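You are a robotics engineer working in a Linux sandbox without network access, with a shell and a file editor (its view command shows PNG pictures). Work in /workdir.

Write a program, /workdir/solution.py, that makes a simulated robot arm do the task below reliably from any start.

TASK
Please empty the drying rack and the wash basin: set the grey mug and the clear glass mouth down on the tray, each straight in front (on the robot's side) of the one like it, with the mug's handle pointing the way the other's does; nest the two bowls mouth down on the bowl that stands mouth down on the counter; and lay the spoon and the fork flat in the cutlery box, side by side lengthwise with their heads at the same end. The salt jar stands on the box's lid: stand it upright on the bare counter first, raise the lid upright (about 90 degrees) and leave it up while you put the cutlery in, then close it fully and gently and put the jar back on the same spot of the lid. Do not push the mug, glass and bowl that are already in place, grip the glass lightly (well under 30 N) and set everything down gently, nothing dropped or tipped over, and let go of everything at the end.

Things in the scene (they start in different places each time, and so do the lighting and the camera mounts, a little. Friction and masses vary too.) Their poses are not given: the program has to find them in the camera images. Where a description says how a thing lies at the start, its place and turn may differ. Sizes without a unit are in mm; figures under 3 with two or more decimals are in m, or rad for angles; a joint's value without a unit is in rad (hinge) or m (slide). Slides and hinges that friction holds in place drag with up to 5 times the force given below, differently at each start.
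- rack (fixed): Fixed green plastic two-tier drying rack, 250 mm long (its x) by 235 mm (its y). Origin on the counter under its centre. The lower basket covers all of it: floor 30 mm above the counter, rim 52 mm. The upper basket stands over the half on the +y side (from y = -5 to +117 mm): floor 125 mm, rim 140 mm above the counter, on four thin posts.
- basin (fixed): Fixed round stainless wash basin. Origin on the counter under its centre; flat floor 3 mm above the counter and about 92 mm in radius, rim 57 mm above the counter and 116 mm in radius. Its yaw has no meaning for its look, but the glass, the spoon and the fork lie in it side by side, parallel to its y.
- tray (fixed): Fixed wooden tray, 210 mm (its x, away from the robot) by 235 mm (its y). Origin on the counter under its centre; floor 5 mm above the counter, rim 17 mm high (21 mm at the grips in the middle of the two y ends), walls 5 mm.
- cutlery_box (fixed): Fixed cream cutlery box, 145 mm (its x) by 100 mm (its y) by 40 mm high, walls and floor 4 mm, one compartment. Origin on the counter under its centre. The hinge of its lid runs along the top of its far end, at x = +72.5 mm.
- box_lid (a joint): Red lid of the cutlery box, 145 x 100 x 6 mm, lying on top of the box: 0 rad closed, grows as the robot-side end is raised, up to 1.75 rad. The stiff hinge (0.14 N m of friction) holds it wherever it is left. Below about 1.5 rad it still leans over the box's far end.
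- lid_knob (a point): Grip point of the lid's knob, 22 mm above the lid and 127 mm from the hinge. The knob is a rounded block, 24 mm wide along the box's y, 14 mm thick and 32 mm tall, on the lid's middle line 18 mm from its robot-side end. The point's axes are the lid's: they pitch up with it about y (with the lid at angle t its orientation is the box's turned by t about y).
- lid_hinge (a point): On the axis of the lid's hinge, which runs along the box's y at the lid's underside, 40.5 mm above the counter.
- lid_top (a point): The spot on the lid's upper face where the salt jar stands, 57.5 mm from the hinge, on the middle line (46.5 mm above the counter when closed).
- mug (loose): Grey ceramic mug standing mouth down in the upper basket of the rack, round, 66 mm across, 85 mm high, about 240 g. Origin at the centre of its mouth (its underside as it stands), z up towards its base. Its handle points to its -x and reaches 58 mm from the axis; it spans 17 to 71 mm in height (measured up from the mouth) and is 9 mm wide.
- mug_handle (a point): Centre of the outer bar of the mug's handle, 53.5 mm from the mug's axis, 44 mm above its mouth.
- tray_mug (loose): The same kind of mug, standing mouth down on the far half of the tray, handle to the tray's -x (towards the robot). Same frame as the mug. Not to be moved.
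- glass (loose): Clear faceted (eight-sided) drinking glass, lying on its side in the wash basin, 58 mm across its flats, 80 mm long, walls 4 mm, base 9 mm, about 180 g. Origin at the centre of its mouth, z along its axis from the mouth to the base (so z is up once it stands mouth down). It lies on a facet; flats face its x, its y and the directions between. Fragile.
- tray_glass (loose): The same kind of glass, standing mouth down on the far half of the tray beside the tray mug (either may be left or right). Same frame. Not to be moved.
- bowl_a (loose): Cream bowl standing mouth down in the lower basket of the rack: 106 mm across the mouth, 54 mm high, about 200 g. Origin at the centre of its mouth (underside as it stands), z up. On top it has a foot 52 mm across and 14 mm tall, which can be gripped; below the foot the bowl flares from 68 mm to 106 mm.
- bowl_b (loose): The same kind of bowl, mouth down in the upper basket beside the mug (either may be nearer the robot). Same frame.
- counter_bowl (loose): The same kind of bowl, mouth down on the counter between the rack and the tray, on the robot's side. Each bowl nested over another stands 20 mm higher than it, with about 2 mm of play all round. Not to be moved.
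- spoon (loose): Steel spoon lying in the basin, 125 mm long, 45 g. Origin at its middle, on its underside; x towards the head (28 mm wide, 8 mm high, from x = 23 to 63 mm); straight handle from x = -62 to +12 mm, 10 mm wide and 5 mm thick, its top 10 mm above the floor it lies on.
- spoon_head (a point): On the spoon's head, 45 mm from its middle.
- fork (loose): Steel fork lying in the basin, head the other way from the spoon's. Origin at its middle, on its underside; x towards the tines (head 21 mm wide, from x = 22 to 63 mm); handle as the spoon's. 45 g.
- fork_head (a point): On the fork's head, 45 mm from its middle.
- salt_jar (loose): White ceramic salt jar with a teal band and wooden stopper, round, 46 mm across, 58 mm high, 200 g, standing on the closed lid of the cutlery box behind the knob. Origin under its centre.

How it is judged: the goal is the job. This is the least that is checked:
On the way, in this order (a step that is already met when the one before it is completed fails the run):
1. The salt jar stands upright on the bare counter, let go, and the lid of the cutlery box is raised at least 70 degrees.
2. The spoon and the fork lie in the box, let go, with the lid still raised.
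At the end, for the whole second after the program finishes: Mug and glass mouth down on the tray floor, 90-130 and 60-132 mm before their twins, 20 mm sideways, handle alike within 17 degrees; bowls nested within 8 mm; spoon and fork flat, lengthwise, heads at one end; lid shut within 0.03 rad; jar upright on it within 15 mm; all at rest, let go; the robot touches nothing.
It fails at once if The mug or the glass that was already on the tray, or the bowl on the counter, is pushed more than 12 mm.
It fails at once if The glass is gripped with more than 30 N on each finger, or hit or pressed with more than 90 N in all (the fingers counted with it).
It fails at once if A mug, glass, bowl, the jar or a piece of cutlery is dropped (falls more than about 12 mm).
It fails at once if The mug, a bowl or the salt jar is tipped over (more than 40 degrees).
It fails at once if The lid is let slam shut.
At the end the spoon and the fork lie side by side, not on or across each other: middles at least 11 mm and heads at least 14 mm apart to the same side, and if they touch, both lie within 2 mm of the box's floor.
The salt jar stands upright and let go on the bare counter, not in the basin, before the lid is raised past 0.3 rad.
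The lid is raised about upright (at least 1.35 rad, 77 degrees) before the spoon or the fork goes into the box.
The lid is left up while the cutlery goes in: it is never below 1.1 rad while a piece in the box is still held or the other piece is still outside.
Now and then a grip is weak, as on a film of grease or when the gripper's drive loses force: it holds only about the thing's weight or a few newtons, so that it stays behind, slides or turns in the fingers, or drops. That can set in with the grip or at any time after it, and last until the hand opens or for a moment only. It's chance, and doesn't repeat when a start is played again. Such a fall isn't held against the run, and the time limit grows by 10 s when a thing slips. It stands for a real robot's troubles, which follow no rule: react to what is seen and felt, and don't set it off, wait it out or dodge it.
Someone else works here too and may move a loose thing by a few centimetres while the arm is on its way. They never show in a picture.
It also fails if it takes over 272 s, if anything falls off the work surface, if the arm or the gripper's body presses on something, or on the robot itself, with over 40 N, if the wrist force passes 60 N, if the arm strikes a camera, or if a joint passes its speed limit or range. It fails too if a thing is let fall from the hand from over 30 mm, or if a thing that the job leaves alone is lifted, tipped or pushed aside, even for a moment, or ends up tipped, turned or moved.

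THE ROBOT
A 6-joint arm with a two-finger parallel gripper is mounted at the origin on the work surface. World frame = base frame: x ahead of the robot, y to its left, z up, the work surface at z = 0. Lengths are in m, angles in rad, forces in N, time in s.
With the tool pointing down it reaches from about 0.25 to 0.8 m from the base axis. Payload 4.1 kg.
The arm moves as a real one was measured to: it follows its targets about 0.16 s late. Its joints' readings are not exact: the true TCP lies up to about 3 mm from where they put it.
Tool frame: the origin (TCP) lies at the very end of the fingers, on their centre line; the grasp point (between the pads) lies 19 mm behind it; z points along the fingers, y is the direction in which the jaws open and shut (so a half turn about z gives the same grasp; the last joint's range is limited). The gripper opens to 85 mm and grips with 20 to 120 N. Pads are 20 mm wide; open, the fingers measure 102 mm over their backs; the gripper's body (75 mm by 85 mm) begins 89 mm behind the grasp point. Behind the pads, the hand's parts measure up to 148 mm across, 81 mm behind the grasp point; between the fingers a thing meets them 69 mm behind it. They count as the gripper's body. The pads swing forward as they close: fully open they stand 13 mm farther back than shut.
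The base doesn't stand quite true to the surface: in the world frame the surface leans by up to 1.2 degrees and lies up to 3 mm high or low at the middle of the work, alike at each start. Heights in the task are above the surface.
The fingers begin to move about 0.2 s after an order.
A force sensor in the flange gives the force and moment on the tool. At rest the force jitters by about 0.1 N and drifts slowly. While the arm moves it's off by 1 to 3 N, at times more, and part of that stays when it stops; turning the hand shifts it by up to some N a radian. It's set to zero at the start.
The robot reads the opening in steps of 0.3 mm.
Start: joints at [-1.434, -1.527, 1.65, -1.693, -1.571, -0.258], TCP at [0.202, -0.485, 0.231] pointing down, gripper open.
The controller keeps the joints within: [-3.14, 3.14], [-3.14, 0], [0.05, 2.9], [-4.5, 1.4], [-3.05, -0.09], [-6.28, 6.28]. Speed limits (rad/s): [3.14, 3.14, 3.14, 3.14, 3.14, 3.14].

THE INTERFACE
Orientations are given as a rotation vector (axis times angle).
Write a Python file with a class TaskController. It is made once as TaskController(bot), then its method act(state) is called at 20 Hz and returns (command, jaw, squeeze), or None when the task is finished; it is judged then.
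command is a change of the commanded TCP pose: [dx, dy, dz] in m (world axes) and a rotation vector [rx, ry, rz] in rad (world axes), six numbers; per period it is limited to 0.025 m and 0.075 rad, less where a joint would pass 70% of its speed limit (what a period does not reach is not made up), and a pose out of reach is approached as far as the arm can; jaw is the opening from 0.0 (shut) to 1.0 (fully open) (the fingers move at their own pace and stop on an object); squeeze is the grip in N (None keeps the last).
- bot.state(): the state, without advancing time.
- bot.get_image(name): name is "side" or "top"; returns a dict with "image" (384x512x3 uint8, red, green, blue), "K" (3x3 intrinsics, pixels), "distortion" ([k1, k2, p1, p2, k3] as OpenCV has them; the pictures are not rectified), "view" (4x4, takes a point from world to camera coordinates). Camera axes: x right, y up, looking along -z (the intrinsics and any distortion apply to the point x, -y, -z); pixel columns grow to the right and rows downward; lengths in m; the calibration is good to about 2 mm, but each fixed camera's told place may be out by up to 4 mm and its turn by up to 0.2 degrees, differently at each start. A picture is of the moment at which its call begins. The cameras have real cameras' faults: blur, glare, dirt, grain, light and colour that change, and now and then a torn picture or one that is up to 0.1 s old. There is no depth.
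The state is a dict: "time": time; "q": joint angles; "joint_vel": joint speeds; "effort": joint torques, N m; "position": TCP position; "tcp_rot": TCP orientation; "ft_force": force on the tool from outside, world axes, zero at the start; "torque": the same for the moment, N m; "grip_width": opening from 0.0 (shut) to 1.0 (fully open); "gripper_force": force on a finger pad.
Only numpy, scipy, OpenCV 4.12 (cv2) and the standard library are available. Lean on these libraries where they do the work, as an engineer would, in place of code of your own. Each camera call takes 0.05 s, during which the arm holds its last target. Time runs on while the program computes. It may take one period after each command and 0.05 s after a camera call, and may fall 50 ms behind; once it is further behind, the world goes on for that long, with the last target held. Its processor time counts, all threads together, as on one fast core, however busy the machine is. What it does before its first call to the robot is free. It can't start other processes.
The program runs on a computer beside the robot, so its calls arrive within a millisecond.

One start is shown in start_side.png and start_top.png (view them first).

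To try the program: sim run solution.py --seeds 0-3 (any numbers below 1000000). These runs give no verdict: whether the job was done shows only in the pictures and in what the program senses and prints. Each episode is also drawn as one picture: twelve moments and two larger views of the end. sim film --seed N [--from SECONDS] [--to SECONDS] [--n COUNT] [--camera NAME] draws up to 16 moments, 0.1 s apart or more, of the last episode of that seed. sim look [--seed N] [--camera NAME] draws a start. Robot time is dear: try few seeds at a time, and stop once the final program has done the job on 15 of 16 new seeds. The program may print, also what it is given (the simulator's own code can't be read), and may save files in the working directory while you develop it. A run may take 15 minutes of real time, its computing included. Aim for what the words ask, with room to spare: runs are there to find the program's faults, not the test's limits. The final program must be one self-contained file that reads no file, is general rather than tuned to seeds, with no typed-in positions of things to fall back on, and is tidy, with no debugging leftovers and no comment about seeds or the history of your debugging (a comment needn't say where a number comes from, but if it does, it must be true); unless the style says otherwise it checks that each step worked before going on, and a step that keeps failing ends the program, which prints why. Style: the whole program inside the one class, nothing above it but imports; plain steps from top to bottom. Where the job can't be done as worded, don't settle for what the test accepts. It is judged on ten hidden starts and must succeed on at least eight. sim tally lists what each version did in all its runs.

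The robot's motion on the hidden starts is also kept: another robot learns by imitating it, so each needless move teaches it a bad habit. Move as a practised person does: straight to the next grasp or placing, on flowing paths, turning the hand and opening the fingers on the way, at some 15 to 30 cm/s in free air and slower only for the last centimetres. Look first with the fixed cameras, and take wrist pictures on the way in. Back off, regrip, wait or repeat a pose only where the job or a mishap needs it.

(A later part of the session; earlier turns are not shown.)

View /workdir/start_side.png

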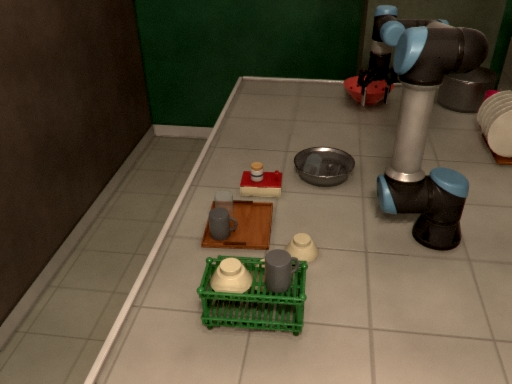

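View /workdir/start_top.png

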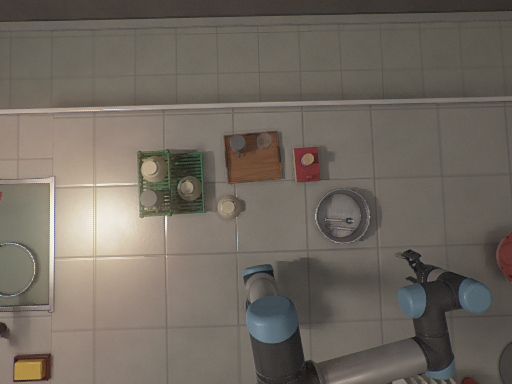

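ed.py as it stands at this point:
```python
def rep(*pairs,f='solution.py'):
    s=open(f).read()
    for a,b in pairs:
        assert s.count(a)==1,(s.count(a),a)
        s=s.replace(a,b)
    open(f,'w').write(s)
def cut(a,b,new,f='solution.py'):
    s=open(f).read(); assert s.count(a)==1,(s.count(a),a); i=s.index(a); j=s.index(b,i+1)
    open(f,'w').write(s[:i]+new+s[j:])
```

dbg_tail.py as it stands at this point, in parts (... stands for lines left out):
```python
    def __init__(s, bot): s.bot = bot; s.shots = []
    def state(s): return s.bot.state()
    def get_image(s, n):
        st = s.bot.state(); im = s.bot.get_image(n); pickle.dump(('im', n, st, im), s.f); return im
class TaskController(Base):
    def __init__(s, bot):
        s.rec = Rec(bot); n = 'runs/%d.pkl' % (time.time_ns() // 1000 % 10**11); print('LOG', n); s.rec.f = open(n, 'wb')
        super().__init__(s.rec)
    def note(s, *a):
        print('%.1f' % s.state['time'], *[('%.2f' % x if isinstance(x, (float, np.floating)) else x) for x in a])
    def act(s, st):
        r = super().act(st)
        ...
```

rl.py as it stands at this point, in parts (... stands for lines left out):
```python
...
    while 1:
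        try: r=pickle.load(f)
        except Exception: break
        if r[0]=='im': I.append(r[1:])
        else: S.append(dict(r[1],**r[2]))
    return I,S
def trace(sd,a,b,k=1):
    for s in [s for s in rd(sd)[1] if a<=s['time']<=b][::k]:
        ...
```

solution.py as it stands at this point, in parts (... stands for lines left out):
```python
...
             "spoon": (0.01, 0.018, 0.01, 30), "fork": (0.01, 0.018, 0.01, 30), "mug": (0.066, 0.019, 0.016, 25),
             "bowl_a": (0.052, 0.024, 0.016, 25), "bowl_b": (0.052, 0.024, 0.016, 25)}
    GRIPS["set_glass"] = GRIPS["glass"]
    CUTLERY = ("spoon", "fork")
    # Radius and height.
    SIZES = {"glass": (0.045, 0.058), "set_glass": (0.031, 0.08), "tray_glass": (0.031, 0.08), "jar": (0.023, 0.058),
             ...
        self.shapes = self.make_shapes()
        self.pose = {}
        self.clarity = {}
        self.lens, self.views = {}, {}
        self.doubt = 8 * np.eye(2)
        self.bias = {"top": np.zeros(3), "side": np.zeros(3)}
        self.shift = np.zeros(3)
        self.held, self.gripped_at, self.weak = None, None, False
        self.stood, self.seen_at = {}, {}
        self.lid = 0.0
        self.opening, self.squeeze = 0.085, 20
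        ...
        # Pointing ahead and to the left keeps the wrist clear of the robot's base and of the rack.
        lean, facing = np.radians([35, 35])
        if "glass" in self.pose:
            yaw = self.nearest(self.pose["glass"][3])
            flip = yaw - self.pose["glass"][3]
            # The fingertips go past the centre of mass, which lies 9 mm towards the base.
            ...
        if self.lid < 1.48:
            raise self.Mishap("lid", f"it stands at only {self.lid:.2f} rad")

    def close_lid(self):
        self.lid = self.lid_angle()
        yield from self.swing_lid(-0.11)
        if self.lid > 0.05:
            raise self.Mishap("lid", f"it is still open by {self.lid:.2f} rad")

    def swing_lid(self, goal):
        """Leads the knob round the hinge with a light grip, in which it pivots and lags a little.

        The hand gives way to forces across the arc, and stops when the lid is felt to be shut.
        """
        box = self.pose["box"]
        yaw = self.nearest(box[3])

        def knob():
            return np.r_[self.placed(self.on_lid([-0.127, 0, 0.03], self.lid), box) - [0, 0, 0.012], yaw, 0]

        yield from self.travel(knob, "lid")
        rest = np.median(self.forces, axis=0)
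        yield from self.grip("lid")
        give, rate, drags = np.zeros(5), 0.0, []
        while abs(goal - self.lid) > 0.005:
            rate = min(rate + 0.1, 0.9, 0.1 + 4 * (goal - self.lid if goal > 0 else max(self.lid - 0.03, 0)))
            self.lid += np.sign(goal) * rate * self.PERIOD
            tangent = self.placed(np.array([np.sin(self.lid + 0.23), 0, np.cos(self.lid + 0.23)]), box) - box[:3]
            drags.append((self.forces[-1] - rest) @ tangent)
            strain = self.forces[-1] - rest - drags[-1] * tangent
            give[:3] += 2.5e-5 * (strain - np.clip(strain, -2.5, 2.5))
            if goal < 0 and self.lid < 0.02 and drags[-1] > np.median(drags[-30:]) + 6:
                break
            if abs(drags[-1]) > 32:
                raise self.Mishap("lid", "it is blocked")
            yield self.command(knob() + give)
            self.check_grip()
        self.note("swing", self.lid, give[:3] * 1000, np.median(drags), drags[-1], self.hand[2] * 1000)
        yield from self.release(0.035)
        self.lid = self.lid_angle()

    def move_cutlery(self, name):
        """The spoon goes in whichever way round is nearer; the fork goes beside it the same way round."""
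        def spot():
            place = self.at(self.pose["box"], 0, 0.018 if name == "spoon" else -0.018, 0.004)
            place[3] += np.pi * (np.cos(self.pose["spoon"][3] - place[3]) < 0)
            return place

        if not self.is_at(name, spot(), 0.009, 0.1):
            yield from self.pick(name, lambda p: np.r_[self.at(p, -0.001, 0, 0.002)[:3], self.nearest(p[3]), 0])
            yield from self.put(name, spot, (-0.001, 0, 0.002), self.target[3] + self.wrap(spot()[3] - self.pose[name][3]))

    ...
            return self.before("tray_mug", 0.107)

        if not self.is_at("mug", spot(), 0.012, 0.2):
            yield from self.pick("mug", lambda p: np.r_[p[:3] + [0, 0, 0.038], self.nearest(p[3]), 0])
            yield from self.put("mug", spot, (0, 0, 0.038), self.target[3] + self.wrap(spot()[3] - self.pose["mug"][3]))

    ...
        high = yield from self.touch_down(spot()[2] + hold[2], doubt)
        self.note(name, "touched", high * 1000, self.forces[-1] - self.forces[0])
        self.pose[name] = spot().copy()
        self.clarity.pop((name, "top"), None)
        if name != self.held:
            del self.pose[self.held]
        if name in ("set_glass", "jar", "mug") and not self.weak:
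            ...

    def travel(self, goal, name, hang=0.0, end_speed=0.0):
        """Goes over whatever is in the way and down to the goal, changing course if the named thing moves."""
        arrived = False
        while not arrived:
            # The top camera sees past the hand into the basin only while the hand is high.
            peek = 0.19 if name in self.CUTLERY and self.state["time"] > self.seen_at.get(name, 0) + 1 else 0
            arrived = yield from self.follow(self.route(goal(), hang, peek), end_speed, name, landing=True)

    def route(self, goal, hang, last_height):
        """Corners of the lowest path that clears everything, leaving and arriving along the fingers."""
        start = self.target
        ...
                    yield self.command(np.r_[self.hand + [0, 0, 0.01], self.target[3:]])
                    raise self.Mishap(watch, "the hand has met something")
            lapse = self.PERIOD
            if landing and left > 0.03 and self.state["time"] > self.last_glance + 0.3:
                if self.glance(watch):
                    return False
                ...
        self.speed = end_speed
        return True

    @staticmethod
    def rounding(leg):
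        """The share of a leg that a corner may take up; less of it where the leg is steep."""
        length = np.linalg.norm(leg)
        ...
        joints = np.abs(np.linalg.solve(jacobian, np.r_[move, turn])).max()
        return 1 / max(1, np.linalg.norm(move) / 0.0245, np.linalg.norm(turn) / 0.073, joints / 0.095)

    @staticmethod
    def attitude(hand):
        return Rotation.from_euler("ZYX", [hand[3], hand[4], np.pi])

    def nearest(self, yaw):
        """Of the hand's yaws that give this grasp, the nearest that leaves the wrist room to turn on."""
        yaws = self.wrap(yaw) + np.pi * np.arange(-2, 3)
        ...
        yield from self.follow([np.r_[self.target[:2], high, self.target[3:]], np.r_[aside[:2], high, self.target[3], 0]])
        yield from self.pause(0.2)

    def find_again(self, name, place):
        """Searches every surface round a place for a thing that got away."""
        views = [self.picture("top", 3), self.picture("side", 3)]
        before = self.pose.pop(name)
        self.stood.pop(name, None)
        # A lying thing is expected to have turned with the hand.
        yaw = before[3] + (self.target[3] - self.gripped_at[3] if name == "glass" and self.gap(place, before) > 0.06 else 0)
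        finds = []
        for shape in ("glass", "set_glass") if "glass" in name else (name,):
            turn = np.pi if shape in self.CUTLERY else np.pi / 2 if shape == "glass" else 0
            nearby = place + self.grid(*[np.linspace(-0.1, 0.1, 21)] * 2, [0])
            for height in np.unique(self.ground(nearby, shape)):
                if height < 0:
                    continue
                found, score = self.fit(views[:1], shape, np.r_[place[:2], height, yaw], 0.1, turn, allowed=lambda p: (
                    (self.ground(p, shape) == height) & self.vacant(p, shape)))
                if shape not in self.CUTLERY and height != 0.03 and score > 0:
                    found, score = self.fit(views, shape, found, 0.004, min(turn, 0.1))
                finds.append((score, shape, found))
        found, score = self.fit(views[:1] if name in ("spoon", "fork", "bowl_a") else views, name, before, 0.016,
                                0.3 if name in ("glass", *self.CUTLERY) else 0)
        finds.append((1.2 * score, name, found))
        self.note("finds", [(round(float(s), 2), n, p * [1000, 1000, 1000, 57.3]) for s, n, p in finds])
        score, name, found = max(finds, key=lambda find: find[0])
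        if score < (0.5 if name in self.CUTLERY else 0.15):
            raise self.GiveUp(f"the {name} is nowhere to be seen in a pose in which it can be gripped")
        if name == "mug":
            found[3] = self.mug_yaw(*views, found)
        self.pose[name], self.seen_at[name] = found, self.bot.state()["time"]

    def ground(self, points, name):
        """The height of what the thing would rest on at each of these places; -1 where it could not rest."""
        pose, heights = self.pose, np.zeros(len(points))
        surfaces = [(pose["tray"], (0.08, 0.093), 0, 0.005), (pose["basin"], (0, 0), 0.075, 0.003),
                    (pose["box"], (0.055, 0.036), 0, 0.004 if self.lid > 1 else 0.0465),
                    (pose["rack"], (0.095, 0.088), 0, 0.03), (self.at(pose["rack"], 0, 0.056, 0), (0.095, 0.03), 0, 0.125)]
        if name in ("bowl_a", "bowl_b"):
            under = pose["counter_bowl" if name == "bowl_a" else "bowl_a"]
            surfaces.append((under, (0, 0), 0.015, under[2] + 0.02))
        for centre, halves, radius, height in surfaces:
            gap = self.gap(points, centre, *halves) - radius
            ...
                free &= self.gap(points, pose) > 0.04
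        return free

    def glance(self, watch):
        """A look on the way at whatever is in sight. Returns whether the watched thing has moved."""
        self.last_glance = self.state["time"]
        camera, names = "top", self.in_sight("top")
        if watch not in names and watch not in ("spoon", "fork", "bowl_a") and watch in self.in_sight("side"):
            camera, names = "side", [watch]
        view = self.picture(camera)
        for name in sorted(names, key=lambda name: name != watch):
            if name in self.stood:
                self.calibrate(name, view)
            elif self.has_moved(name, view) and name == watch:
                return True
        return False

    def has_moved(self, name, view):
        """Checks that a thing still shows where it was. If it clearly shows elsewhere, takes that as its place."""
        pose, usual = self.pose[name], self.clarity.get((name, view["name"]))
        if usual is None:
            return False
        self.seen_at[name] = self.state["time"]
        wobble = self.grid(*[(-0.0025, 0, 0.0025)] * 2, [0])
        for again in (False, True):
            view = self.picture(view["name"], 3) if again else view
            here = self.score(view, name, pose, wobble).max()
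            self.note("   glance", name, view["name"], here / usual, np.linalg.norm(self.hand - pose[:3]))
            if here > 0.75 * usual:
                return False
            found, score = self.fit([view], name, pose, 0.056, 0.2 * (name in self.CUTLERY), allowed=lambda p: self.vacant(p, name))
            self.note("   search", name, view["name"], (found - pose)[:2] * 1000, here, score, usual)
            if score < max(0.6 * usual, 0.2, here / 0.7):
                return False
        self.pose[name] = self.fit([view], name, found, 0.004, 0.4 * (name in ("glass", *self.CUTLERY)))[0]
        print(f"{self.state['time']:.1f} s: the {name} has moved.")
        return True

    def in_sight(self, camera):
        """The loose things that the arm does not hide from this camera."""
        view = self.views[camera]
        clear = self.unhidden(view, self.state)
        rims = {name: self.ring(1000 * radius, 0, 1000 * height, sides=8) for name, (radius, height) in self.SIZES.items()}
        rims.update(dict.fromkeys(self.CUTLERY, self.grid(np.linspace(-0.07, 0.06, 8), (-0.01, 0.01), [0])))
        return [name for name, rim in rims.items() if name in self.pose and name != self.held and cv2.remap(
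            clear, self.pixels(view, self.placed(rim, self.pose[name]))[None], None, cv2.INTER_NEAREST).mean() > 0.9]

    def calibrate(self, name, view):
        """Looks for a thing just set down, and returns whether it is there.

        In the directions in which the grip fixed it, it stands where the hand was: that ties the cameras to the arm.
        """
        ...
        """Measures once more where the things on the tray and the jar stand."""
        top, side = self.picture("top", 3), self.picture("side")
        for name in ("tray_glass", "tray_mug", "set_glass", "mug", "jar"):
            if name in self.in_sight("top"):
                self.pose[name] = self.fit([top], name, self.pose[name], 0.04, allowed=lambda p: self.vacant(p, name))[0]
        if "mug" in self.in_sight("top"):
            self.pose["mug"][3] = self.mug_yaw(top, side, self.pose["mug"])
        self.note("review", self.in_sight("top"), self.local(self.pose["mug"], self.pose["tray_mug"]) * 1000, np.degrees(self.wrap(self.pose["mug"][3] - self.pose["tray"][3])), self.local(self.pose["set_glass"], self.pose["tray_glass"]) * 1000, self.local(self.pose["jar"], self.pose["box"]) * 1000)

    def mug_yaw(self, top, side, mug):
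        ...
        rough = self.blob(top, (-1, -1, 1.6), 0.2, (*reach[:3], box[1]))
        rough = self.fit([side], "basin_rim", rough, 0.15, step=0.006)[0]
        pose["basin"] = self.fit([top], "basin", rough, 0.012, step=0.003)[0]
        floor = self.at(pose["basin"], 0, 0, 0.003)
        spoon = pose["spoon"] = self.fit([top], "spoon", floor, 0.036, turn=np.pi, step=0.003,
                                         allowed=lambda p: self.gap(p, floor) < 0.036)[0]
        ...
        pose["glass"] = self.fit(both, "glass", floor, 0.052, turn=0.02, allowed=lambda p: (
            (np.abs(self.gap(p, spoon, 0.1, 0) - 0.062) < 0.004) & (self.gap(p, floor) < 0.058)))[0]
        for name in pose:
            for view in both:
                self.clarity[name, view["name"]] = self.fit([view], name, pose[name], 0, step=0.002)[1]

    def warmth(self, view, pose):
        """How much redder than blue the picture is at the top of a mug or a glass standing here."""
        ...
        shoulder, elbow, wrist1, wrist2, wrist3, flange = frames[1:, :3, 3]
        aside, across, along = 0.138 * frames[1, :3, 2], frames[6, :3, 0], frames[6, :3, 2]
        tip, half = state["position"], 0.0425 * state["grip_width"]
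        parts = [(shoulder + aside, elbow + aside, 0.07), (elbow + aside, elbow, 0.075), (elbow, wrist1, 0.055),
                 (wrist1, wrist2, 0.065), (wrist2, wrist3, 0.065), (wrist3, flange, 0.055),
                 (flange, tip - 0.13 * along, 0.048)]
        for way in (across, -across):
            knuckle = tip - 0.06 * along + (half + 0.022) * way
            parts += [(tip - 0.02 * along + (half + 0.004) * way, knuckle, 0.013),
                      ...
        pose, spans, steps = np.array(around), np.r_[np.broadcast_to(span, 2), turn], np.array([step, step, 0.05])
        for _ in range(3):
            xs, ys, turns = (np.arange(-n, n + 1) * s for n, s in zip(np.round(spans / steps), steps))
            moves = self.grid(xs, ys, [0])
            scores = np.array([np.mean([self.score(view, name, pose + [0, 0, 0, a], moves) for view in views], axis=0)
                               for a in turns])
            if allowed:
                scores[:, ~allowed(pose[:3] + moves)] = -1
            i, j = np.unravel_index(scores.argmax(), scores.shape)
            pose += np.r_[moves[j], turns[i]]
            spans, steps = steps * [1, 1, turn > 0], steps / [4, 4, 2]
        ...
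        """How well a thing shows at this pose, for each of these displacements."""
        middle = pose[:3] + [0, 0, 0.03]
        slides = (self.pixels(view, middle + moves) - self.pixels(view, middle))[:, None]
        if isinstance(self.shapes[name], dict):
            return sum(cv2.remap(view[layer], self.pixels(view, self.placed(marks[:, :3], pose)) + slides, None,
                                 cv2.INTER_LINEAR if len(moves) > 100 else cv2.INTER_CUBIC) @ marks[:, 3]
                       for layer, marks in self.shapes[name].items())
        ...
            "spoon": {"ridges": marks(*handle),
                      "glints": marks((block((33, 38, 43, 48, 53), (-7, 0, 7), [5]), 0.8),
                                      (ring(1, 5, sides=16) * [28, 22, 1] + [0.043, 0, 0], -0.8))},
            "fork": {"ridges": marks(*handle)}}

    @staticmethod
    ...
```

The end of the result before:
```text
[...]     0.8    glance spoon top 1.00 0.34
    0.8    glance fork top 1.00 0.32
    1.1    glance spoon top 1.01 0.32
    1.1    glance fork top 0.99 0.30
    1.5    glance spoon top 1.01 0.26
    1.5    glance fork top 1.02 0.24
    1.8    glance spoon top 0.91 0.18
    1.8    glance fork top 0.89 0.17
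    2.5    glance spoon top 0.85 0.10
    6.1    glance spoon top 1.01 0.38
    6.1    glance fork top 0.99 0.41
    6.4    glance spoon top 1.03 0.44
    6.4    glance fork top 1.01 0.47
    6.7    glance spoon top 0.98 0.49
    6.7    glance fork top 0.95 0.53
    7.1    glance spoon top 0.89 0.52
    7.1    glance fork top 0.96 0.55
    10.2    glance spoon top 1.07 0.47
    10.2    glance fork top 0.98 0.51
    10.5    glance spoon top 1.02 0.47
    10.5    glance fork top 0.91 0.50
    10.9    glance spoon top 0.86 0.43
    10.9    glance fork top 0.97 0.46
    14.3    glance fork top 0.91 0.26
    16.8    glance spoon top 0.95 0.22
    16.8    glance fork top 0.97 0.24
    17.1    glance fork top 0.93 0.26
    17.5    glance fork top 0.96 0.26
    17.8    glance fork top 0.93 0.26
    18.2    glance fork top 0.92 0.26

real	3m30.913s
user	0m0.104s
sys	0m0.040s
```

```bash
cd /workdir; python3 - <<'E'
from ed import *
rep(("pickle.dump(('im', n, st, im), s.f); return im","\n        if s.f.tell() < 9e7: pickle.dump(('im', n, st, dict(im, image=im['image'][90:370, 100:430].copy())), s.f)\n        return im"),f='dbg_tail.py')
rep(("if r[0]=='im': I.append(r[1:])","if r[0]=='im':\n            I.append(r[1:])\n            if r[3]['image'].shape[0]<384: r[3]['image']=cv2.copyMakeBorder(r[3]['image'],90,14,100,82,cv2.BORDER_REPLICATE)"),f='rl.py')
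E
python3 -c "
from rl import *
trace(3,46.2,48,3);trace(3,48,50.4,2);trace(4,45.6,47.3,2);show(3,21,35.7,[.48,-.27,0,0],'top',55,16)"
```

View /workdir/pics/h.png

```text
46.21 [ 657.3 -169.3  156.1] [ 656.6 -169.9  156.     4.3    0. ] w 22.4 g 23.1 [-2.8  3.1  2.6] [128.   35.3   6.1]
46.36 [ 657.  -169.3  156.2] [ 650.8 -170.3  157.1    4.3    0. ] w 22.4 g 22.8 [ 2.5  3.1 -0.3] [ 110.3 -119.8    7. ]
46.51 [ 653.1 -169.6  156.9] [ 639.2 -171.2  158.6    4.3    0. ] w 22.4 g 22.7 [ 5.   2.6 -2.4] [ 107.3 -209.7    7.3]
46.66 [ 643.6 -170.3  158.3] [ 622.3 -172.4  158.9    4.3    0. ] w 22.4 g 22.8 [ 5.4  3.2 -0.5] [ 119.4 -210.1    6.8]
46.81 [ 628.8 -171.4  159. ] [ 604.9 -173.6  156.8    4.3    0. ] w 22.4 g 23.0 [5.5 4.5 0.5] [ 141.8 -209.2    9.9]
46.96 [ 611.9 -172.6  158. ] [ 587.9 -174.8  152.4    4.3    0. ] w 22.4 g 23.4 [4.7 4.7 1.8] [ 157.1 -200.1    8.5]
47.11 [ 594.9 -173.8  154.6] [ 571.6 -175.8  145.8    4.3    0. ] w 22.4 g 23.8 [3.7 4.5 4.1] [ 166.7 -174.9    7. ]
47.26 [ 578.5 -175.   149.1] [ 556.4 -176.8  137.1    4.3    0. ] w 22.4 g 24.4 [2.6 4.8 8.8] [ 175.1 -123.2    5. ]
47.41 [ 562.8 -176.1  141.3] [ 542.3 -177.6  126.6    4.3    0. ] w 22.4 g 25.0 [ 0.3  6.4 10.4] [177.1 -61.5   3.3]
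47.56 [ 548.2 -177.1  131.3] [ 529.7 -178.4  114.3    4.3    0. ] w 22.4 g 25.7 [-1.6  4.2 10.4] [160.4 -14.4   1.8]
47.71 [ 535.  -178.   119.5] [ 518.8 -179.1  100.4    4.3    0. ] w 22.4 g 26.4 [-2.8  5.  12.3] [141.6  31.3   1. ]
47.86 [ 523.4 -178.8  106.1] [ 509.9 -179.6   85.1    4.3    0. ] w 22.4 g 27.1 [-5.   4.1 11.4] [126.5  80.9  -2.1]
48.01 [ 513.6 -179.5   91.2] [ 504.5 -179.9   73.     4.3    0. ] w 22.4 g 27.8 [-6.7  2.6  9.6] [102.6 118.6  -1.2]
48.11 [ 508.7 -179.8   81.9] [ 502.7 -180.1   68.4    4.3    0. ] w 22.4 g 28.2 [-6.9  1.8  9.4] [ 80.1 101.3  -1.1]
48.21 [ 505.4 -180.    74.8] [ 501.6 -180.1   65.4    4.3    0. ] w 22.4 g 28.3 [-4.   1.9  8.2] [68.7 74.1  1.5]
48.31 [ 503.4 -180.1   69.8] [ 501.  -180.2   63.4    4.3    0. ] w 22.4 g 28.4 [-4.1  1.6  7.6] [63.5 55.5  3.4]
48.41 [ 502.1 -180.2   66.5] [ 500.5 -180.2   62.1    4.3    0. ] w 22.4 g 28.5 [-3.9  1.5  8. ] [58.8 49.4  0.5]
48.51 [ 501.4 -180.3   64.4] [ 500.1 -180.2   60.8    4.3    0. ] w 22.4 g 28.5 [-4.1  1.5  7.2] [50.6 34.8  2.3]
48.61 [ 500.9 -180.3   62.8] [ 499.7 -180.2   59.5    4.3    0. ] w 22.4 g 28.5 [-4.   1.6  7.4] [52.5 29.7  2.3]
48.71 [ 500.4 -180.4   61.5] [ 499.3 -180.3   58.3    4.3    0. ] w 22.4 g 28.6 [-4.4  1.2  7.6] [51.  32.   2.4]
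48.81 [ 500.  -180.4   60.2] [ 498.9 -180.3   57.     4.3    0. ] w 22.4 g 28.6 [-3.7  1.1  7.5] [50.  27.4  2.1]
48.91 [ 499.5 -180.4   58.8] [ 498.6 -180.3   55.7    4.3    0. ] w 22.4 g 28.6 [-3.8  1.   7.2] [50.2 26.9  2.6]
49.01 [ 499.2 -180.4   57.6] [ 498.3 -180.3   54.4    4.3    0. ] w 22.4 g 28.7 [-3.3  0.5  7. ] [49.5 32.3  2.1]
49.11 [ 498.8 -180.4   56.3] [ 498.  -180.3   53.2    4.3    0. ] w 22.4 g 28.8 [-3.8  0.6  6.7] [44.8 44.2  5.4]
49.21 [ 498.5 -180.4   55. ] [ 497.7 -180.4   51.9    4.3    0. ] w 22.4 g 28.8 [-4.  -0.   6.8] [46.3 52.9  2.4]
49.31 [ 498.2 -180.5   53.7] [ 497.3 -180.4   50.6    4.3    0. ] w 22.4 g 28.9 [-4.8 -0.1  7.5] [46.4 59.8  1.8]
49.41 [ 497.8 -180.5   52.4] [ 497.  -180.4   49.3    4.3    0. ] w 22.4 g 28.9 [-4.2  0.6  8.3] [44.3 60.7  0.9]
49.51 [ 497.5 -180.5   51.1] [ 496.7 -180.4   48.     4.3    0. ] w 22.4 g 28.9 [-4.6  0.6  7.6] [43.7 59.   2.4]
49.61 [ 497.2 -180.5   49.8] [ 496.5 -180.4   46.7    4.3    0. ] w 22.4 g 28.9 [-4.3  0.4  7.5] [44.7 54.7  3.4]
49.71 [ 496.9 -180.6   48.5] [ 496.2 -180.4   45.4    4.3    0. ] w 22.4 g 29.0 [-4.3  0.4  7.5] [42.4 55.1  2. ]
49.81 [ 496.9 -180.7   47.8] [ 496.2 -180.4   45.4    4.3    0. ] w 22.4 g 30.9 [-11.4   4.3  27.3] [178.8 258.3  -0.4]
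49.91 [ 496.9 -180.7   47.6] [ 496.2 -180.4   45.4    4.3    0. ] w 22.4 g 31.7 [-14.7   6.6  36.1] [250.  358.5  -0.1]
50.01 [ 496.6 -180.6   46.7] [ 496.2 -180.4   45.4    4.3    0. ] w 28.4 g 0.0 [-1.3 -0.3 -0.6] [-0.8  0.5 -0.2]
50.11 [ 496.2 -180.4   45.6] [ 496.2 -180.4   49.2    4.3    0. ] w 39.8 g 0.0 [-1.5 -0.8 -0.4] [ 0.3  0.3 -0.7]
50.21 [ 496.1 -180.4   46.4] [ 496.2 -180.4   57.9    4.3    0. ] w 40.1 g 0.0 [-1.5 -0.2 -0.8] [ 1.  -0.1 -0.4]
50.31 [ 496.1 -180.3   50.6] [ 496.2 -180.4   71.7    4.3    0. ] w 40.1 g 0.0 [-1.5 -0.2 -1.9] [1.5 0.2 0.4]
45.61 [ 495.3 -187.1   72.5] [ 492.2 -187.    64.3   -1.4    0. ] w 22.4 g 25.9 [1.2 0.8 5.5] [38.  20.3 10.8]
45.71 [ 493.6 -187.1   68.1] [ 491.7 -187.    62.6   -1.4    0. ] w 22.4 g 25.9 [1.5 0.1 5.4] [34.5 16.2 11.3]
45.81 [ 492.6 -187.1   65.2] [ 491.3 -187.    61.3   -1.4    0. ] w 22.4 g 26.0 [ 1.2 -0.6  5.9] [34.2 14.2 12.6]
45.91 [ 492.  -187.1   63.3] [ 490.9 -186.9   60.    -1.4    0. ] w 22.4 g 26.0 [ 1.5 -0.8  5.6] [25.3 11.7 12.1]
46.01 [ 491.5 -187.1   61.7] [ 490.6 -186.9   58.8   -1.4    0. ] w 22.4 g 26.0 [ 1.2 -0.6  4.7] [29.4 12.4 12.4]
46.11 [ 491.1 -187.1   60.5] [ 490.2 -186.9   57.5   -1.4    0. ] w 22.4 g 26.1 [ 0.8 -0.4  4.5] [30.5 14.5 10.7]
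46.21 [ 490.7 -187.    59.2] [ 489.9 -186.9   56.2   -1.4    0. ] w 22.4 g 26.1 [ 0.7 -0.1  5.2] [31.7 18.8 11.8]
46.31 [ 490.4 -187.    57.9] [ 489.5 -186.9   54.9   -1.4    0. ] w 22.4 g 26.1 [ 1.1 -0.5  5.6] [28.5 18.2 11.4]
46.41 [ 490.  -187.1   56.6] [ 489.2 -186.9   53.7   -1.4    0. ] w 22.4 g 26.1 [ 1.1 -0.6  5.3] [29.2 15.3 11.3]
46.51 [ 489.7 -187.    55.3] [ 488.9 -186.9   52.4   -1.4    0. ] w 22.4 g 26.1 [ 1.2 -0.3  4.9] [32.1 13.3 12.7]
46.61 [ 489.4 -187.    54. ] [ 488.6 -186.9   51.1   -1.4    0. ] w 22.4 g 26.1 [ 1.2 -0.3  5.2] [31.7 14.3 11.6]
46.71 [ 489.1 -187.    52.8] [ 488.4 -186.9   49.8   -1.4    0. ] w 22.4 g 26.2 [1.6 0.2 5.6] [32.3 20.3 12.8]
46.81 [ 489.  -187.1   52. ] [ 488.4 -186.9   49.8   -1.4    0. ] w 22.4 g 28.0 [-5.   5.  25.2] [171.8 209.1  10.4]
46.91 [ 489.  -187.2   51.8] [ 488.4 -186.9   49.8   -1.4    0. ] w 22.4 g 28.8 [-8.6  7.2 34. ] [241.3 306.7  10.1]
47.01 [ 488.8 -187.1   51. ] [ 488.4 -186.9   49.8   -1.4    0. ] w 28.4 g 0.0 [ 4.1 -1.   0.1] [ -4.1 -13.    4.1]
47.11 [ 488.4 -186.9   50. ] [ 488.4 -186.9   53.6   -1.4    0. ] w 39.8 g 0.0 [ 3.5 -1.2  0.1] [ -3.  -11.1   2.6]
47.21 [ 488.3 -186.9   50.8] [ 488.4 -186.9   62.3   -1.4    0. ] w 40.1 g 0.0 [ 3.6 -1.5 -0.3] [ -3.2 -12.9   5.7]
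```

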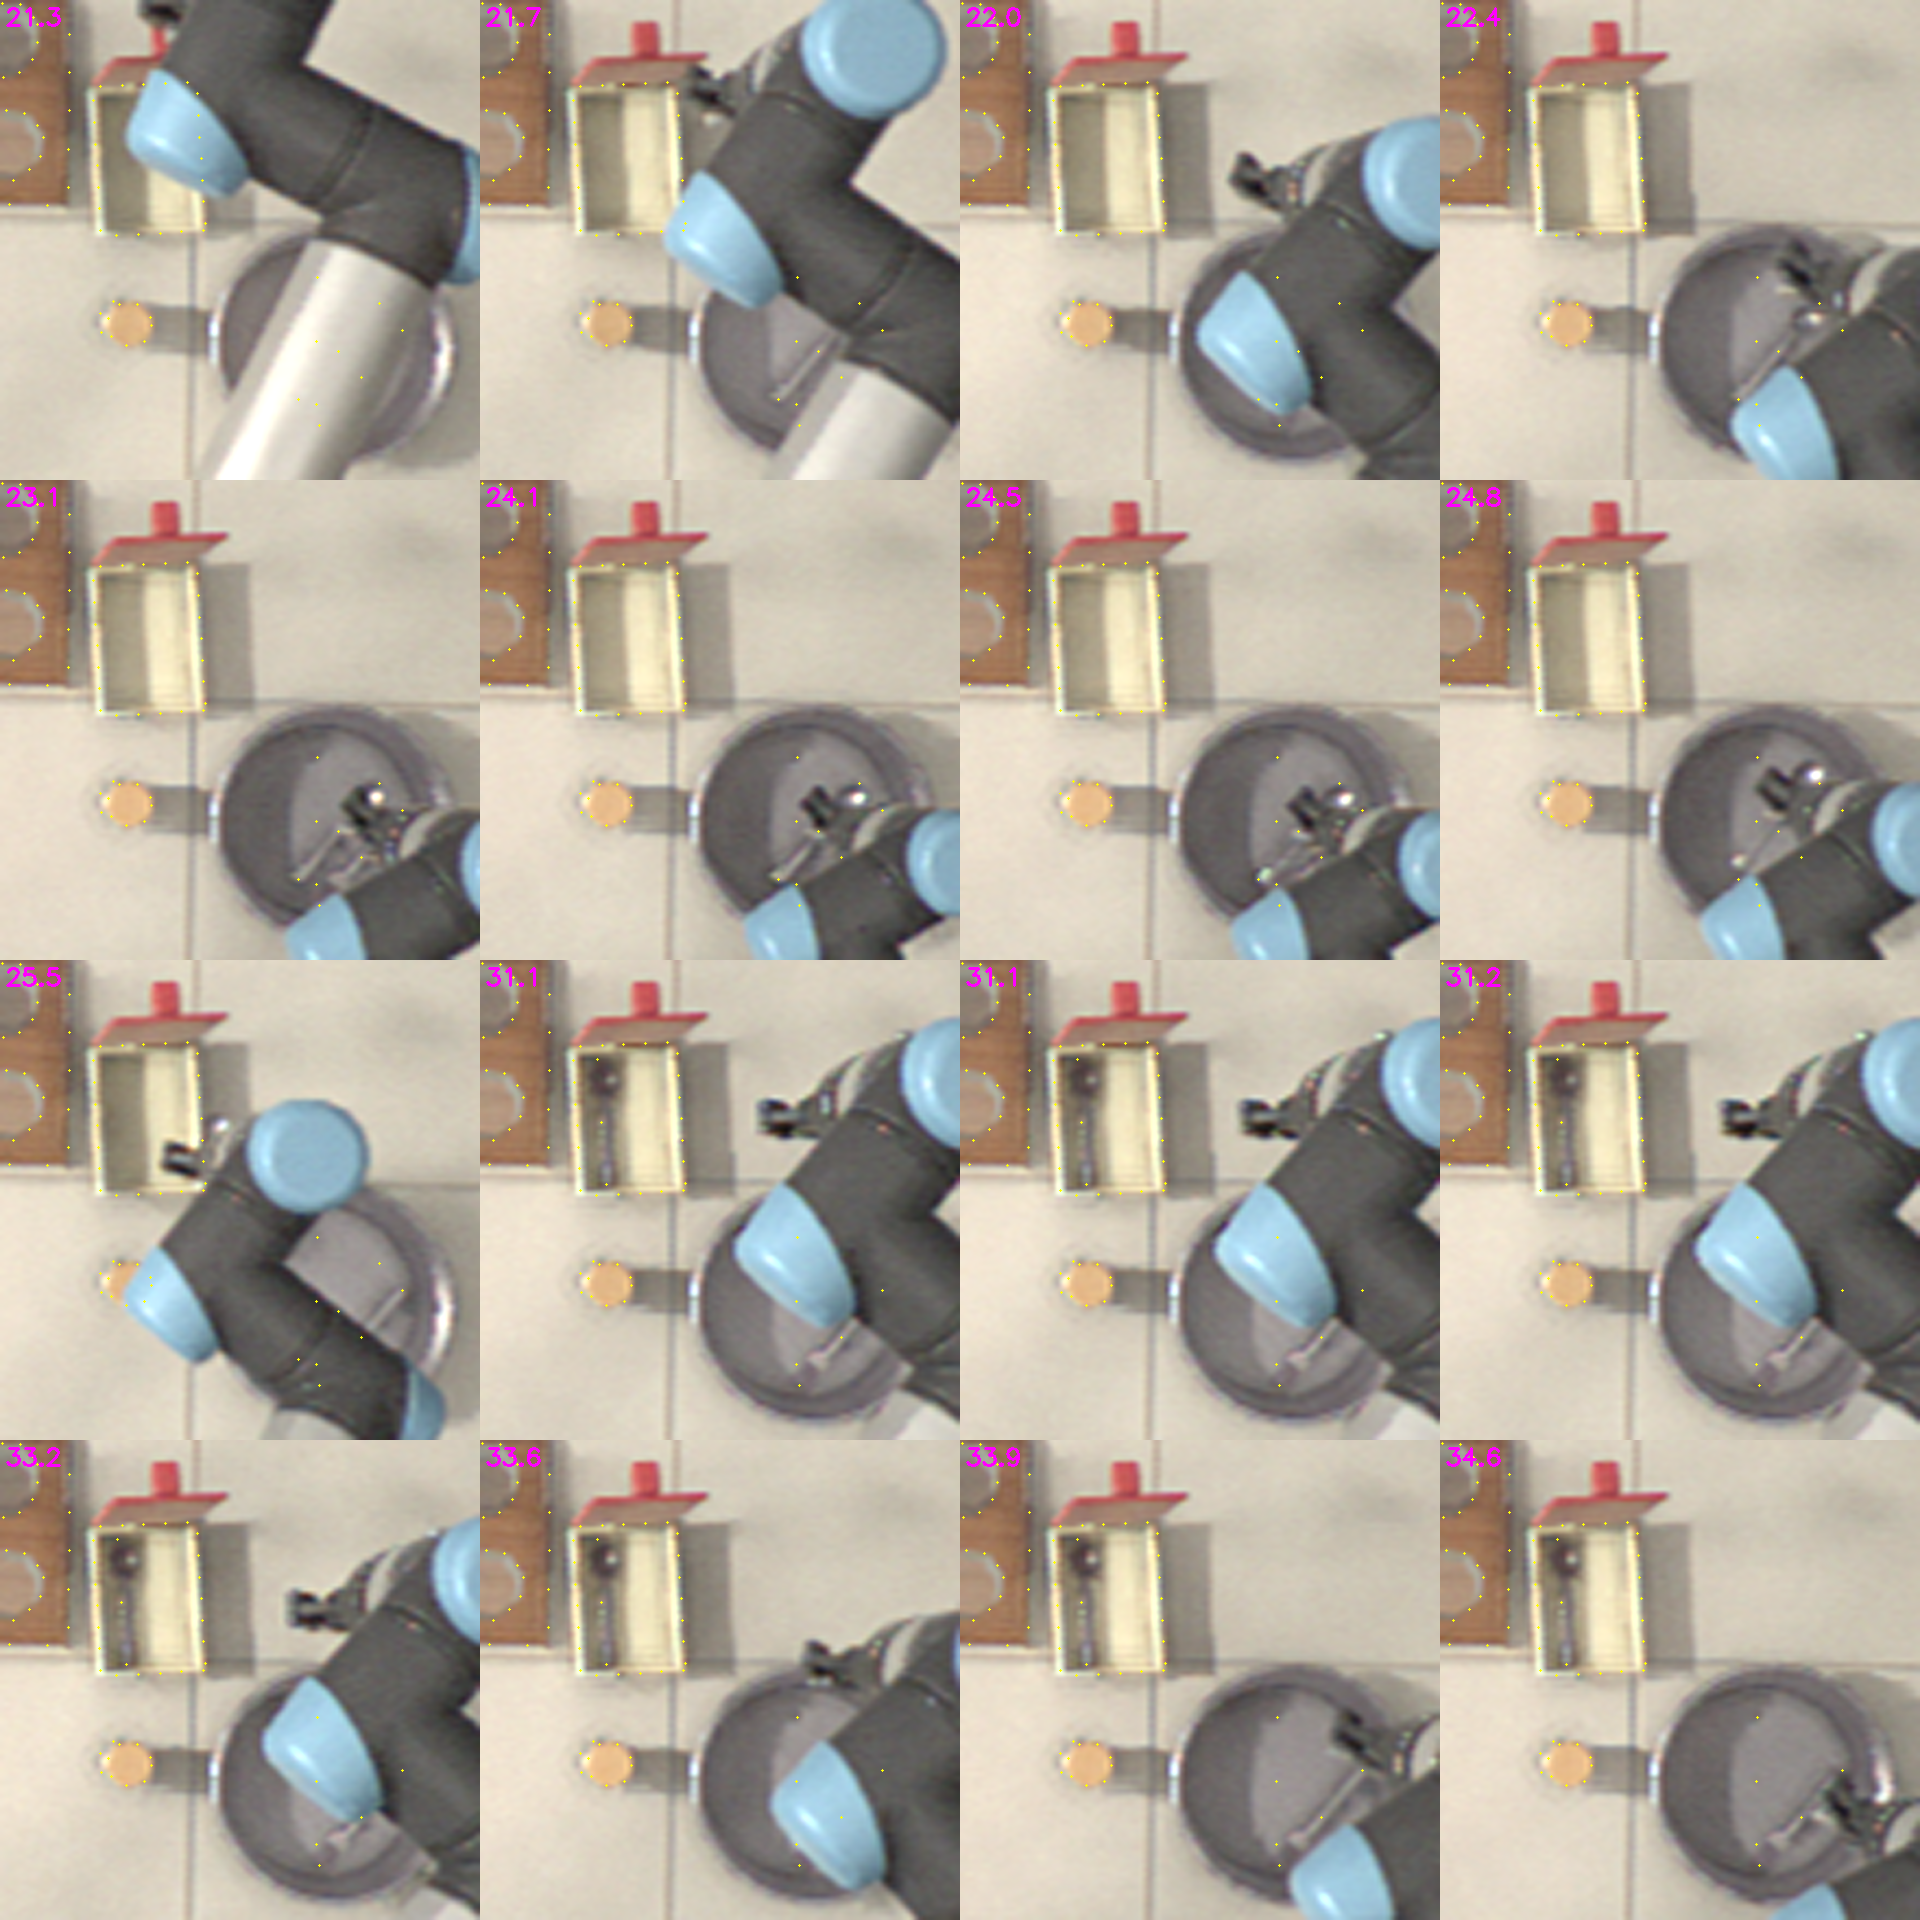

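```bash
cd /workdir; python3 - <<'E'
from ed import *
cut("    def nearest(","    @staticmethod\n    def wrap",'''    def nearest(self, yaw, turn=0.0):
        """Of the hand's yaws that give this grasp, the nearest that leaves the wrist room for the turn to come."""
        yaws = self.wrap(yaw) + np.pi * np.arange(-2, 3)
        yaws = yaws[(np.abs(yaws + 0.25) < 4.6) & (np.abs(yaws + self.wrap(turn) + 0.25) < 4.6)]
        return yaws[np.abs(yaws - self.target[3]).argmin()]

''')
cut("    def close_lid(","    def move_cutlery(",'''    def close_lid(self):
        self.lid = self.lid_angle()
        shut = yield from self.swing_lid(-0.17)
        if not shut or self.lid > 0.12:
            raise self.Mishap("lid", "it was not felt and seen to shut")

    def swing_lid(self, goal):
        """Leads the knob round the hinge with a light grip, in which it pivots and lags a little.

        The hand gives way to forces across the arc. Returns whether the lid was felt to shut.
        """
        box, closing = self.pose["box"], goal < 0
        yaw = self.nearest(box[3])
        depth = 0.007 if closing and self.lid > 0.8 else 0.012

        def knob():
            return np.r_[self.placed(self.on_lid([-0.127, 0, 0.03], self.lid), box) - [0, 0, depth], yaw, 0]

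        yield from self.travel(knob, "lid")
        rest = np.median(self.forces, axis=0)
        yield from self.grip("lid")
        give, rate, drags, shut = np.zeros(5), 0.0, [], False
        slow_from = -0.005 if self.lid > 0.8 else 0.04
        while abs(goal - self.lid) > 0.005 and not shut:
            rate = min(rate + 0.1, 0.9, 0.06 + 5 * max(self.lid - slow_from if closing else goal - self.lid, 0))
            self.lid += np.sign(goal) * rate * self.PERIOD
            yield self.command(knob() + give)
            self.check_grip()
            tangent = self.placed(np.array([np.sin(self.lid + 0.23), 0, np.cos(self.lid + 0.23)]), box) - box[:3]
            drags.append((self.forces[-1] - rest) @ tangent)
            strain = self.forces[-1] - rest - drags[-1] * tangent
            give[:3] += 2.5e-5 * (strain - np.clip(strain, -2.5, 2.5))
            shut = closing and self.lid < 0.02 and drags[-1] > max(np.median(drags[-20:]) + 4, 8)
            if shut or abs(drags[-1]) > 25:
                yield self.command(np.r_[self.hand, self.target[3:]])
                break
        self.note("swing", self.lid, give[:3] * 1000, np.median(drags), drags[-1], self.hand[2] * 1000)
        yield from self.release(0.035)
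        self.lid = self.lid_angle()
        return shut

''')
cut("    def glance(","    def calibrate(",'''    def glance(self, watch):
        """A look on the way at whatever is in sight. Returns whether the watched thing has moved."""
        self.last_glance = self.state["time"]
        shares = self.in_sight("top")
        if watch in shares and shares[watch] < 0.9 and watch not in ("bowl_a", *self.CUTLERY):
            if self.in_sight("side")[watch] > 0.8:
                return self.has_moved(watch, self.picture("side"), 1)
        view = self.picture("top")
        if shares.get(watch, 0) > 0.45 and self.has_moved(watch, view, shares[watch]):
            return True
        for name, share in shares.items():
            if share > 0.95 and name in self.stood:
                self.calibrate(name, view)
            elif share > 0.95 and name != watch and (name, "top") in self.clarity:
                self.has_moved(name, view, share)
        return False

    def has_moved(self, name, view, share):
        """Checks that a thing still shows where it was. If it clearly shows elsewhere, takes that as its place."""
        pose, usual = self.pose[name], share * self.clarity.get((name, view["name"]), 0.4)
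        wobble = self.grid(*[(-0.0025, 0, 0.0025)] * 2, [0])
        for again in (False, True):
            view = self.picture(view["name"]) if again else view
            here = self.score(view, name, pose, wobble).max()
            self.note("   glance", name, view["name"], here / usual, share, np.linalg.norm(self.hand - pose[:3]))
            if here > 0.7 * usual:
                return False
            found, score = self.fit([view], name, pose, 0.056, 0.2 * (name in self.CUTLERY), allowed=lambda p: self.vacant(p, name))
            self.note("   search", name, view["name"], (found - pose)[:2] * 1000, here, score, usual, share)
            if score < max(0.6 * usual, 0.18, here / 0.65) or self.gap(found, pose) < 0.005:
                return False
        if share < 0.75 or (share < 0.9 and name in self.CUTLERY):
            raise self.Mishap(name, "it has moved and is partly hidden")
        self.pose[name] = self.fit([view], name, found, 0.004, 0.4 * (name in ("glass", *self.CUTLERY)))[0]
        print(f"{self.state['time']:.1f} s: the {name} has moved.")
        return True

    def in_sight(self, camera):
        """For each loose thing, the share of it that the arm does not hide from this camera."""
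        view = self.views[camera]
        clear = self.unhidden(view, self.state)
        rims = {name: self.ring(1000 * radius, 0, 1000 * height, sides=8) for name, (radius, height) in self.SIZES.items()}
        rims.update(dict.fromkeys(self.CUTLERY, self.grid(np.linspace(-0.07, 0.03, 8), (-0.008, 0.008), [0])))
        return {name: cv2.remap(clear, self.pixels(view, self.placed(rim, self.pose[name]))[None], None, cv2.INTER_NEAREST).mean()
                for name, rim in rims.items() if name in self.pose and name != self.held}

''')
cut("    def find_again(","    def ground(",'''    def find_again(self, name, place):
        """Looks for a thing where it was last known to be and, failing that, on every surface round a place."""
        top, side = self.picture("top", 3), self.picture("side", 3)
        before = self.pose.pop(name)
        self.stood.pop(name, None)
        lying = name in ("glass", *self.CUTLERY)
        sure = 0.8 if name in self.CUTLERY else 0.42 if name in ("set_glass", "jar") else 0.28
        found, score = self.fit([top, side] if name == "glass" else [top], name, before, 0.016, 0.3 * lying)
        finds = [(score, name, found)]
        if score < sure or self.gap(place, before) > 0.06:
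            # On the counter, what was there at the start is left out of the picture.
            fresh = [dict(now, ridges=now["ridges"] - then["ridges"], glints=now["glints"] - then["glints"],
                          slopes=[(a - b) * now["clear"][..., None] for a, b in zip(now["slopes"], then["slopes"])])
                     for now, then in zip((top, side), self.first_views)]
            # The glass's two ends look alike, so it is taken to have turned with the hand.
            yaw = before[3] + (self.target[3] - self.gripped_at[3] if name == "glass" and self.gap(place, before) > 0.06 else 0)
            for shape in ("glass", "set_glass") if "glass" in name else (name,):
                turn = np.pi if shape in self.CUTLERY else np.pi / 2 if shape == "glass" else 0
                heights = self.ground(place + self.grid(*[np.linspace(-0.1, 0.1, 21)] * 2, [0]), shape)
                for height in np.unique(heights[heights >= 0]):
                    views = (fresh if height == 0 else [top, side])[:2 if "glass" in name else 1]
                    found, score = self.fit(views, shape, np.r_[place[:2], height, yaw], 0.1, turn, 0.004 + 0.002 * (shape == "glass"),
                                            lambda p: (self.ground(p, shape) == height) & self.vacant(p, shape))
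                    finds.append((score, shape, found))
        self.note("finds", [(round(float(s), 2), n, p * [1000, 1000, 1000, 57.3]) for s, n, p in finds])
        score, name, found = max(finds, key=lambda find: find[0])
        if score < 0.55 * sure:
            raise self.GiveUp(f"the {name} is nowhere to be seen in a pose in which it can be gripped")
        if name == "mug":
            found[3] = self.mug_yaw(top, side, found)
        self.pose[name] = found
        self.note_clarity(name, (top, side))

    def note_clarity(self, name, views):
        """Notes how well a thing shows in its place, to compare later pictures with."""
        for view in views:
            self.clarity[name, view["name"]] = self.fit([view], name, self.pose[name], 0, step=0.002)[1]

''')
rep(('self.nearest(self.pose["glass"][3])','self.nearest(self.pose["glass"][3], facing - self.pose["glass"][3])'),
("0.002)[:3], self.nearest(p[3]), 0])","0.002)[:3], self.nearest(p[3], spot()[3] - p[3]), 0])"),
("0.038], self.nearest(p[3]), 0])","0.038], self.nearest(p[3], spot()[3] - p[3]), 0])"),
('''            for view in both:
                self.clarity[name, view["name"]] = self.fit([view], name, pose[name], 0, step=0.002)[1]
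''','''            self.note_clarity(name, both)
        self.first_views = both
'''),
("self.lens, self.views = {}, {}","self.lens, self.views, self.first_views = {}, {}, None"),
("self.stood, self.seen_at = {}, {}","self.stood = {}"),
('''        arrived = False
        while not arrived:
            # The top camera sees past the hand into the basin only while the hand is high.
            peek = 0.19 if name in self.CUTLERY and self.state["time"] > self.seen_at.get(name, 0) + 1 else 0
            arrived = yield from self.follow(self.route(goal(), hang, peek), end_speed, name, landing=True)
''','''        # The top camera sees past the hand into the basin only while the hand is high.
        peek = 0.17 if name in self.CUTLERY else 0
        while not (yield from self.follow(self.route(goal(), hang, peek), end_speed, name, landing=True)):
            peek = 0
'''),
('if name in self.in_sight("top"):','if self.in_sight("top")[name] > 0.9:'),('if "mug" in self.in_sight("top"):','if self.in_sight("top")["mug"] > 0.9:'),
('self.note("review", self.in_sight("top"),','self.note("review", [k for k, v in self.in_sight("top").items() if v < .9],'),
('        self.clarity.pop((name, "top"), None)\n','        self.clarity = {key: value for key, value in self.clarity.items() if key[0] != name}\n'),
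("if landing and left > 0.03 and","if watch and left > 0.03 and"),
('''(elbow + aside, elbow, 0.075), (elbow, wrist1, 0.055),
                 (wrist1, wrist2, 0.065), (wrist2, wrist3, 0.065), (wrist3, flange, 0.055),
                 (flange, tip - 0.13 * along, 0.048)]
''','''(elbow + aside, elbow, 0.07), (elbow, wrist1, 0.048),
                 (wrist1 - 0.15 * aside, wrist2, 0.048), (1.25 * wrist2 - 0.25 * wrist3, wrist3, 0.048),
                 (wrist3 - 0.02 * along, tip - 0.14 * along, 0.046)]
        if self.held in self.SIZES:
            parts.append((tip, tip + 0.02 * along, 0.06))
'''),
('''            moves = self.grid(xs, ys, [0])
''','''            moves = self.grid(xs, ys, [0])
            if allowed:
                moves = moves[allowed(pose[:3] + moves)]
                if not len(moves):
                    return pose, -1.0
'''),('''            if allowed:
                scores[:, ~allowed(pose[:3] + moves)] = -1
''',''),
('''        if isinstance(self.shapes[name], dict):
''','''        if name in self.CUTLERY and pose[2] != self.BASIN_FLOOR:
            name = "dark_" + name
        if isinstance(self.shapes[name], dict):
'''),
('''    CUTLERY = (''','''    BASIN_FLOOR = 0.003
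    CUTLERY = ('''),
('self.at(pose["basin"], 0, 0, 0.003)','self.at(pose["basin"], 0, 0, self.BASIN_FLOOR)'),("(0, 0), 0.075, 0.003)","(0, 0), 0.075, self.BASIN_FLOOR)"),
('''            "fork": {"ridges": marks(*handle)}}''','''            "fork": {"ridges": marks(*handle)},
            "dark_spoon": dark, "dark_fork": dark}'''),
('''        return {
            "rack"''','''        # Steel looks bright in the steel basin, and dark anywhere else.
        head = np.arange(30, 58, 4)
        dark = {"ridges": marks(*((p, -weight) for p, weight in handle),
                                (block(head, (-7, 0, 7), [5]), -0.7), (block(head, (-18, 18), [5]), 0.7))}
        return {
            "rack"'''))
rep(("        print('%.1f' % s.state","        if 'glance' in a[0] and a[3] > .8: return\n        print('%.1f' % s.state"),f='dbg_tail.py')
E
python3 -c "
from rl import *
for sd in (3,4):
 c,I,S=start(sd)
 for i in I:
  t=i[1]['time']
  if 21<t<36 and i[0]=='top':
    v=pic(c,i,S); sh=c.in_sight('top')
    print('%.1f %.0f'%(t,c.hand[2]*1000),*['%s %.2f %.2f'%(n,sh[n],c.fit([v],n,c.pose[n],0,step=.002)[1]/c.clarity[n,'top']) for n in c.CUTLERY],end=' ')
    if c.pose['spoon'][2]==.004 and sh['spoon']>.9: f,s=c.fit([v],'spoon',c.pose['spoon'],.03,np.pi); print(rel(c,f,c.pose['box']),s,end='')
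    print()
"
```

```text
21.3 221 spoon 0.00 0.00 fork 0.00 0.00 
21.7 218 spoon 0.56 0.57 fork 0.00 0.00 
22.0 209 spoon 0.00 0.00 fork 0.00 0.00 
22.4 198 spoon 0.31 0.02 fork 0.00 0.00 
22.7 152 spoon 0.81 0.75 fork 0.44 0.26 
23.1 64 spoon 0.62 0.57 fork 0.06 0.00 
24.1 5 spoon 0.19 0.09 fork 0.00 0.00 
24.5 26 spoon 0.31 0.24 fork 0.00 0.00 
24.8 80 spoon 0.19 0.01 fork 0.00 0.00 
25.2 89 spoon 0.00 0.00 fork 0.00 0.00 
25.5 89 spoon 0.12 -0.01 fork 0.31 0.40 
31.1 230 spoon 1.00 -0.02 fork 0.38 0.10 [10.3 34.5 -8.6] 1.233623
31.1 230 spoon 1.00 -0.02 fork 0.31 0.09 [10.3 34.5 -8.6] 1.2248099
31.2 230 spoon 1.00 -0.02 fork 0.31 0.09 [10.3 34.5 -8.6] 1.216083
32.9 230 spoon 1.00 -0.01 fork 0.31 0.09 [10.3 34.5 -8.6] 1.1745963
33.2 228 spoon 1.00 0.06 fork 0.19 0.01 [ 7.5 34.2 -8.6] 1.2608249
33.6 218 spoon 1.00 0.09 fork 0.00 0.00 [ 8.  34.2 -8.6] 1.3097098
33.9 204 spoon 1.00 0.01 fork 0.31 0.31 [13.  33.8 -8.6] 1.285341
34.2 179 spoon 1.00 -0.02 fork 0.69 0.42 [13.  33.8 -8.6] 1.2680717
34.6 95 spoon 1.00 0.00 fork 0.50 0.10 [10.  34.  -9.3] 1.2638615
35.7 5 spoon 1.00 0.02 fork 0.19 0.06 [13.  33.8 -8.6] 1.24085
22.5 180 spoon 0.00 0.00 fork 0.00 0.00 
22.9 212 spoon 0.00 0.00 fork 0.00 0.00 
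23.2 216 spoon 0.50 0.37 fork 0.12 0.00 
23.6 215 spoon 0.00 0.00 fork 0.00 0.00 
23.9 187 spoon 1.00 0.83 fork 0.56 0.40 
24.3 97 spoon 0.75 0.69 fork 0.12 0.02 
25.5 5 spoon 0.06 0.02 fork 0.00 0.00 
25.8 26 spoon 0.19 0.06 fork 0.00 0.00 
26.2 80 spoon 0.00 0.00 fork 0.00 0.00 
26.5 89 spoon 0.00 -0.00 fork 0.12 0.12 
26.9 87 spoon 0.25 -0.03 fork 0.56 0.67 
30.1 40 spoon 0.00 0.00 fork 0.81 0.99 
30.4 88 spoon 0.06 0.09 fork 0.50 0.63 
30.8 123 spoon 1.00 0.32 fork 0.38 0.68 [11.8 34.3 -8.6] 1.1078428
31.1 156 spoon 1.00 0.54 fork 0.00 0.00 [12.6 35.3 -8.6] 1.16248
31.5 157 spoon 1.00 0.54 fork 0.56 0.41 [12.3 34.8 -9.3] 1.1683183
31.8 72 spoon 1.00 0.58 fork 0.44 0.15 [13.1 35.3 -8.6] 1.1509804
32.9 5 spoon 1.00 0.56 fork 0.12 0.01 [12.6 35.3 -8.6] 1.1542225
33.2 20 spoon 1.00 0.56 fork 0.19 0.01 [12.6 35.3 -8.6] 1.1583521
33.6 76 spoon 1.00 0.56 fork 0.38 0.04 [12.6 35.3 -8.6] 1.1517937
33.9 89 spoon 1.00 0.54 fork 0.00 0.00 [12.8 35.3 -8.6] 1.1496036
34.2 89 spoon 1.00 0.52 fork 0.00 0.00 [12.1 35.3 -8.6] 1.1620098
34.6 89 spoon 1.00 0.50 fork 0.00 0.00 [12.1 35.3 -8.6] 1.1652434
34.9 89 spoon 1.00 0.43 fork 0.00 0.00 [12.8 35.1 -8.6] 1.1978054
35.2 89 spoon 1.00 0.42 fork 0.50 0.06 [12.1 34.8 -8.6] 1.1285714
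35.6 89 spoon 1.00 0.31 fork 0.50 0.08 [11.6 34.5 -8.6] 1.1329311
```

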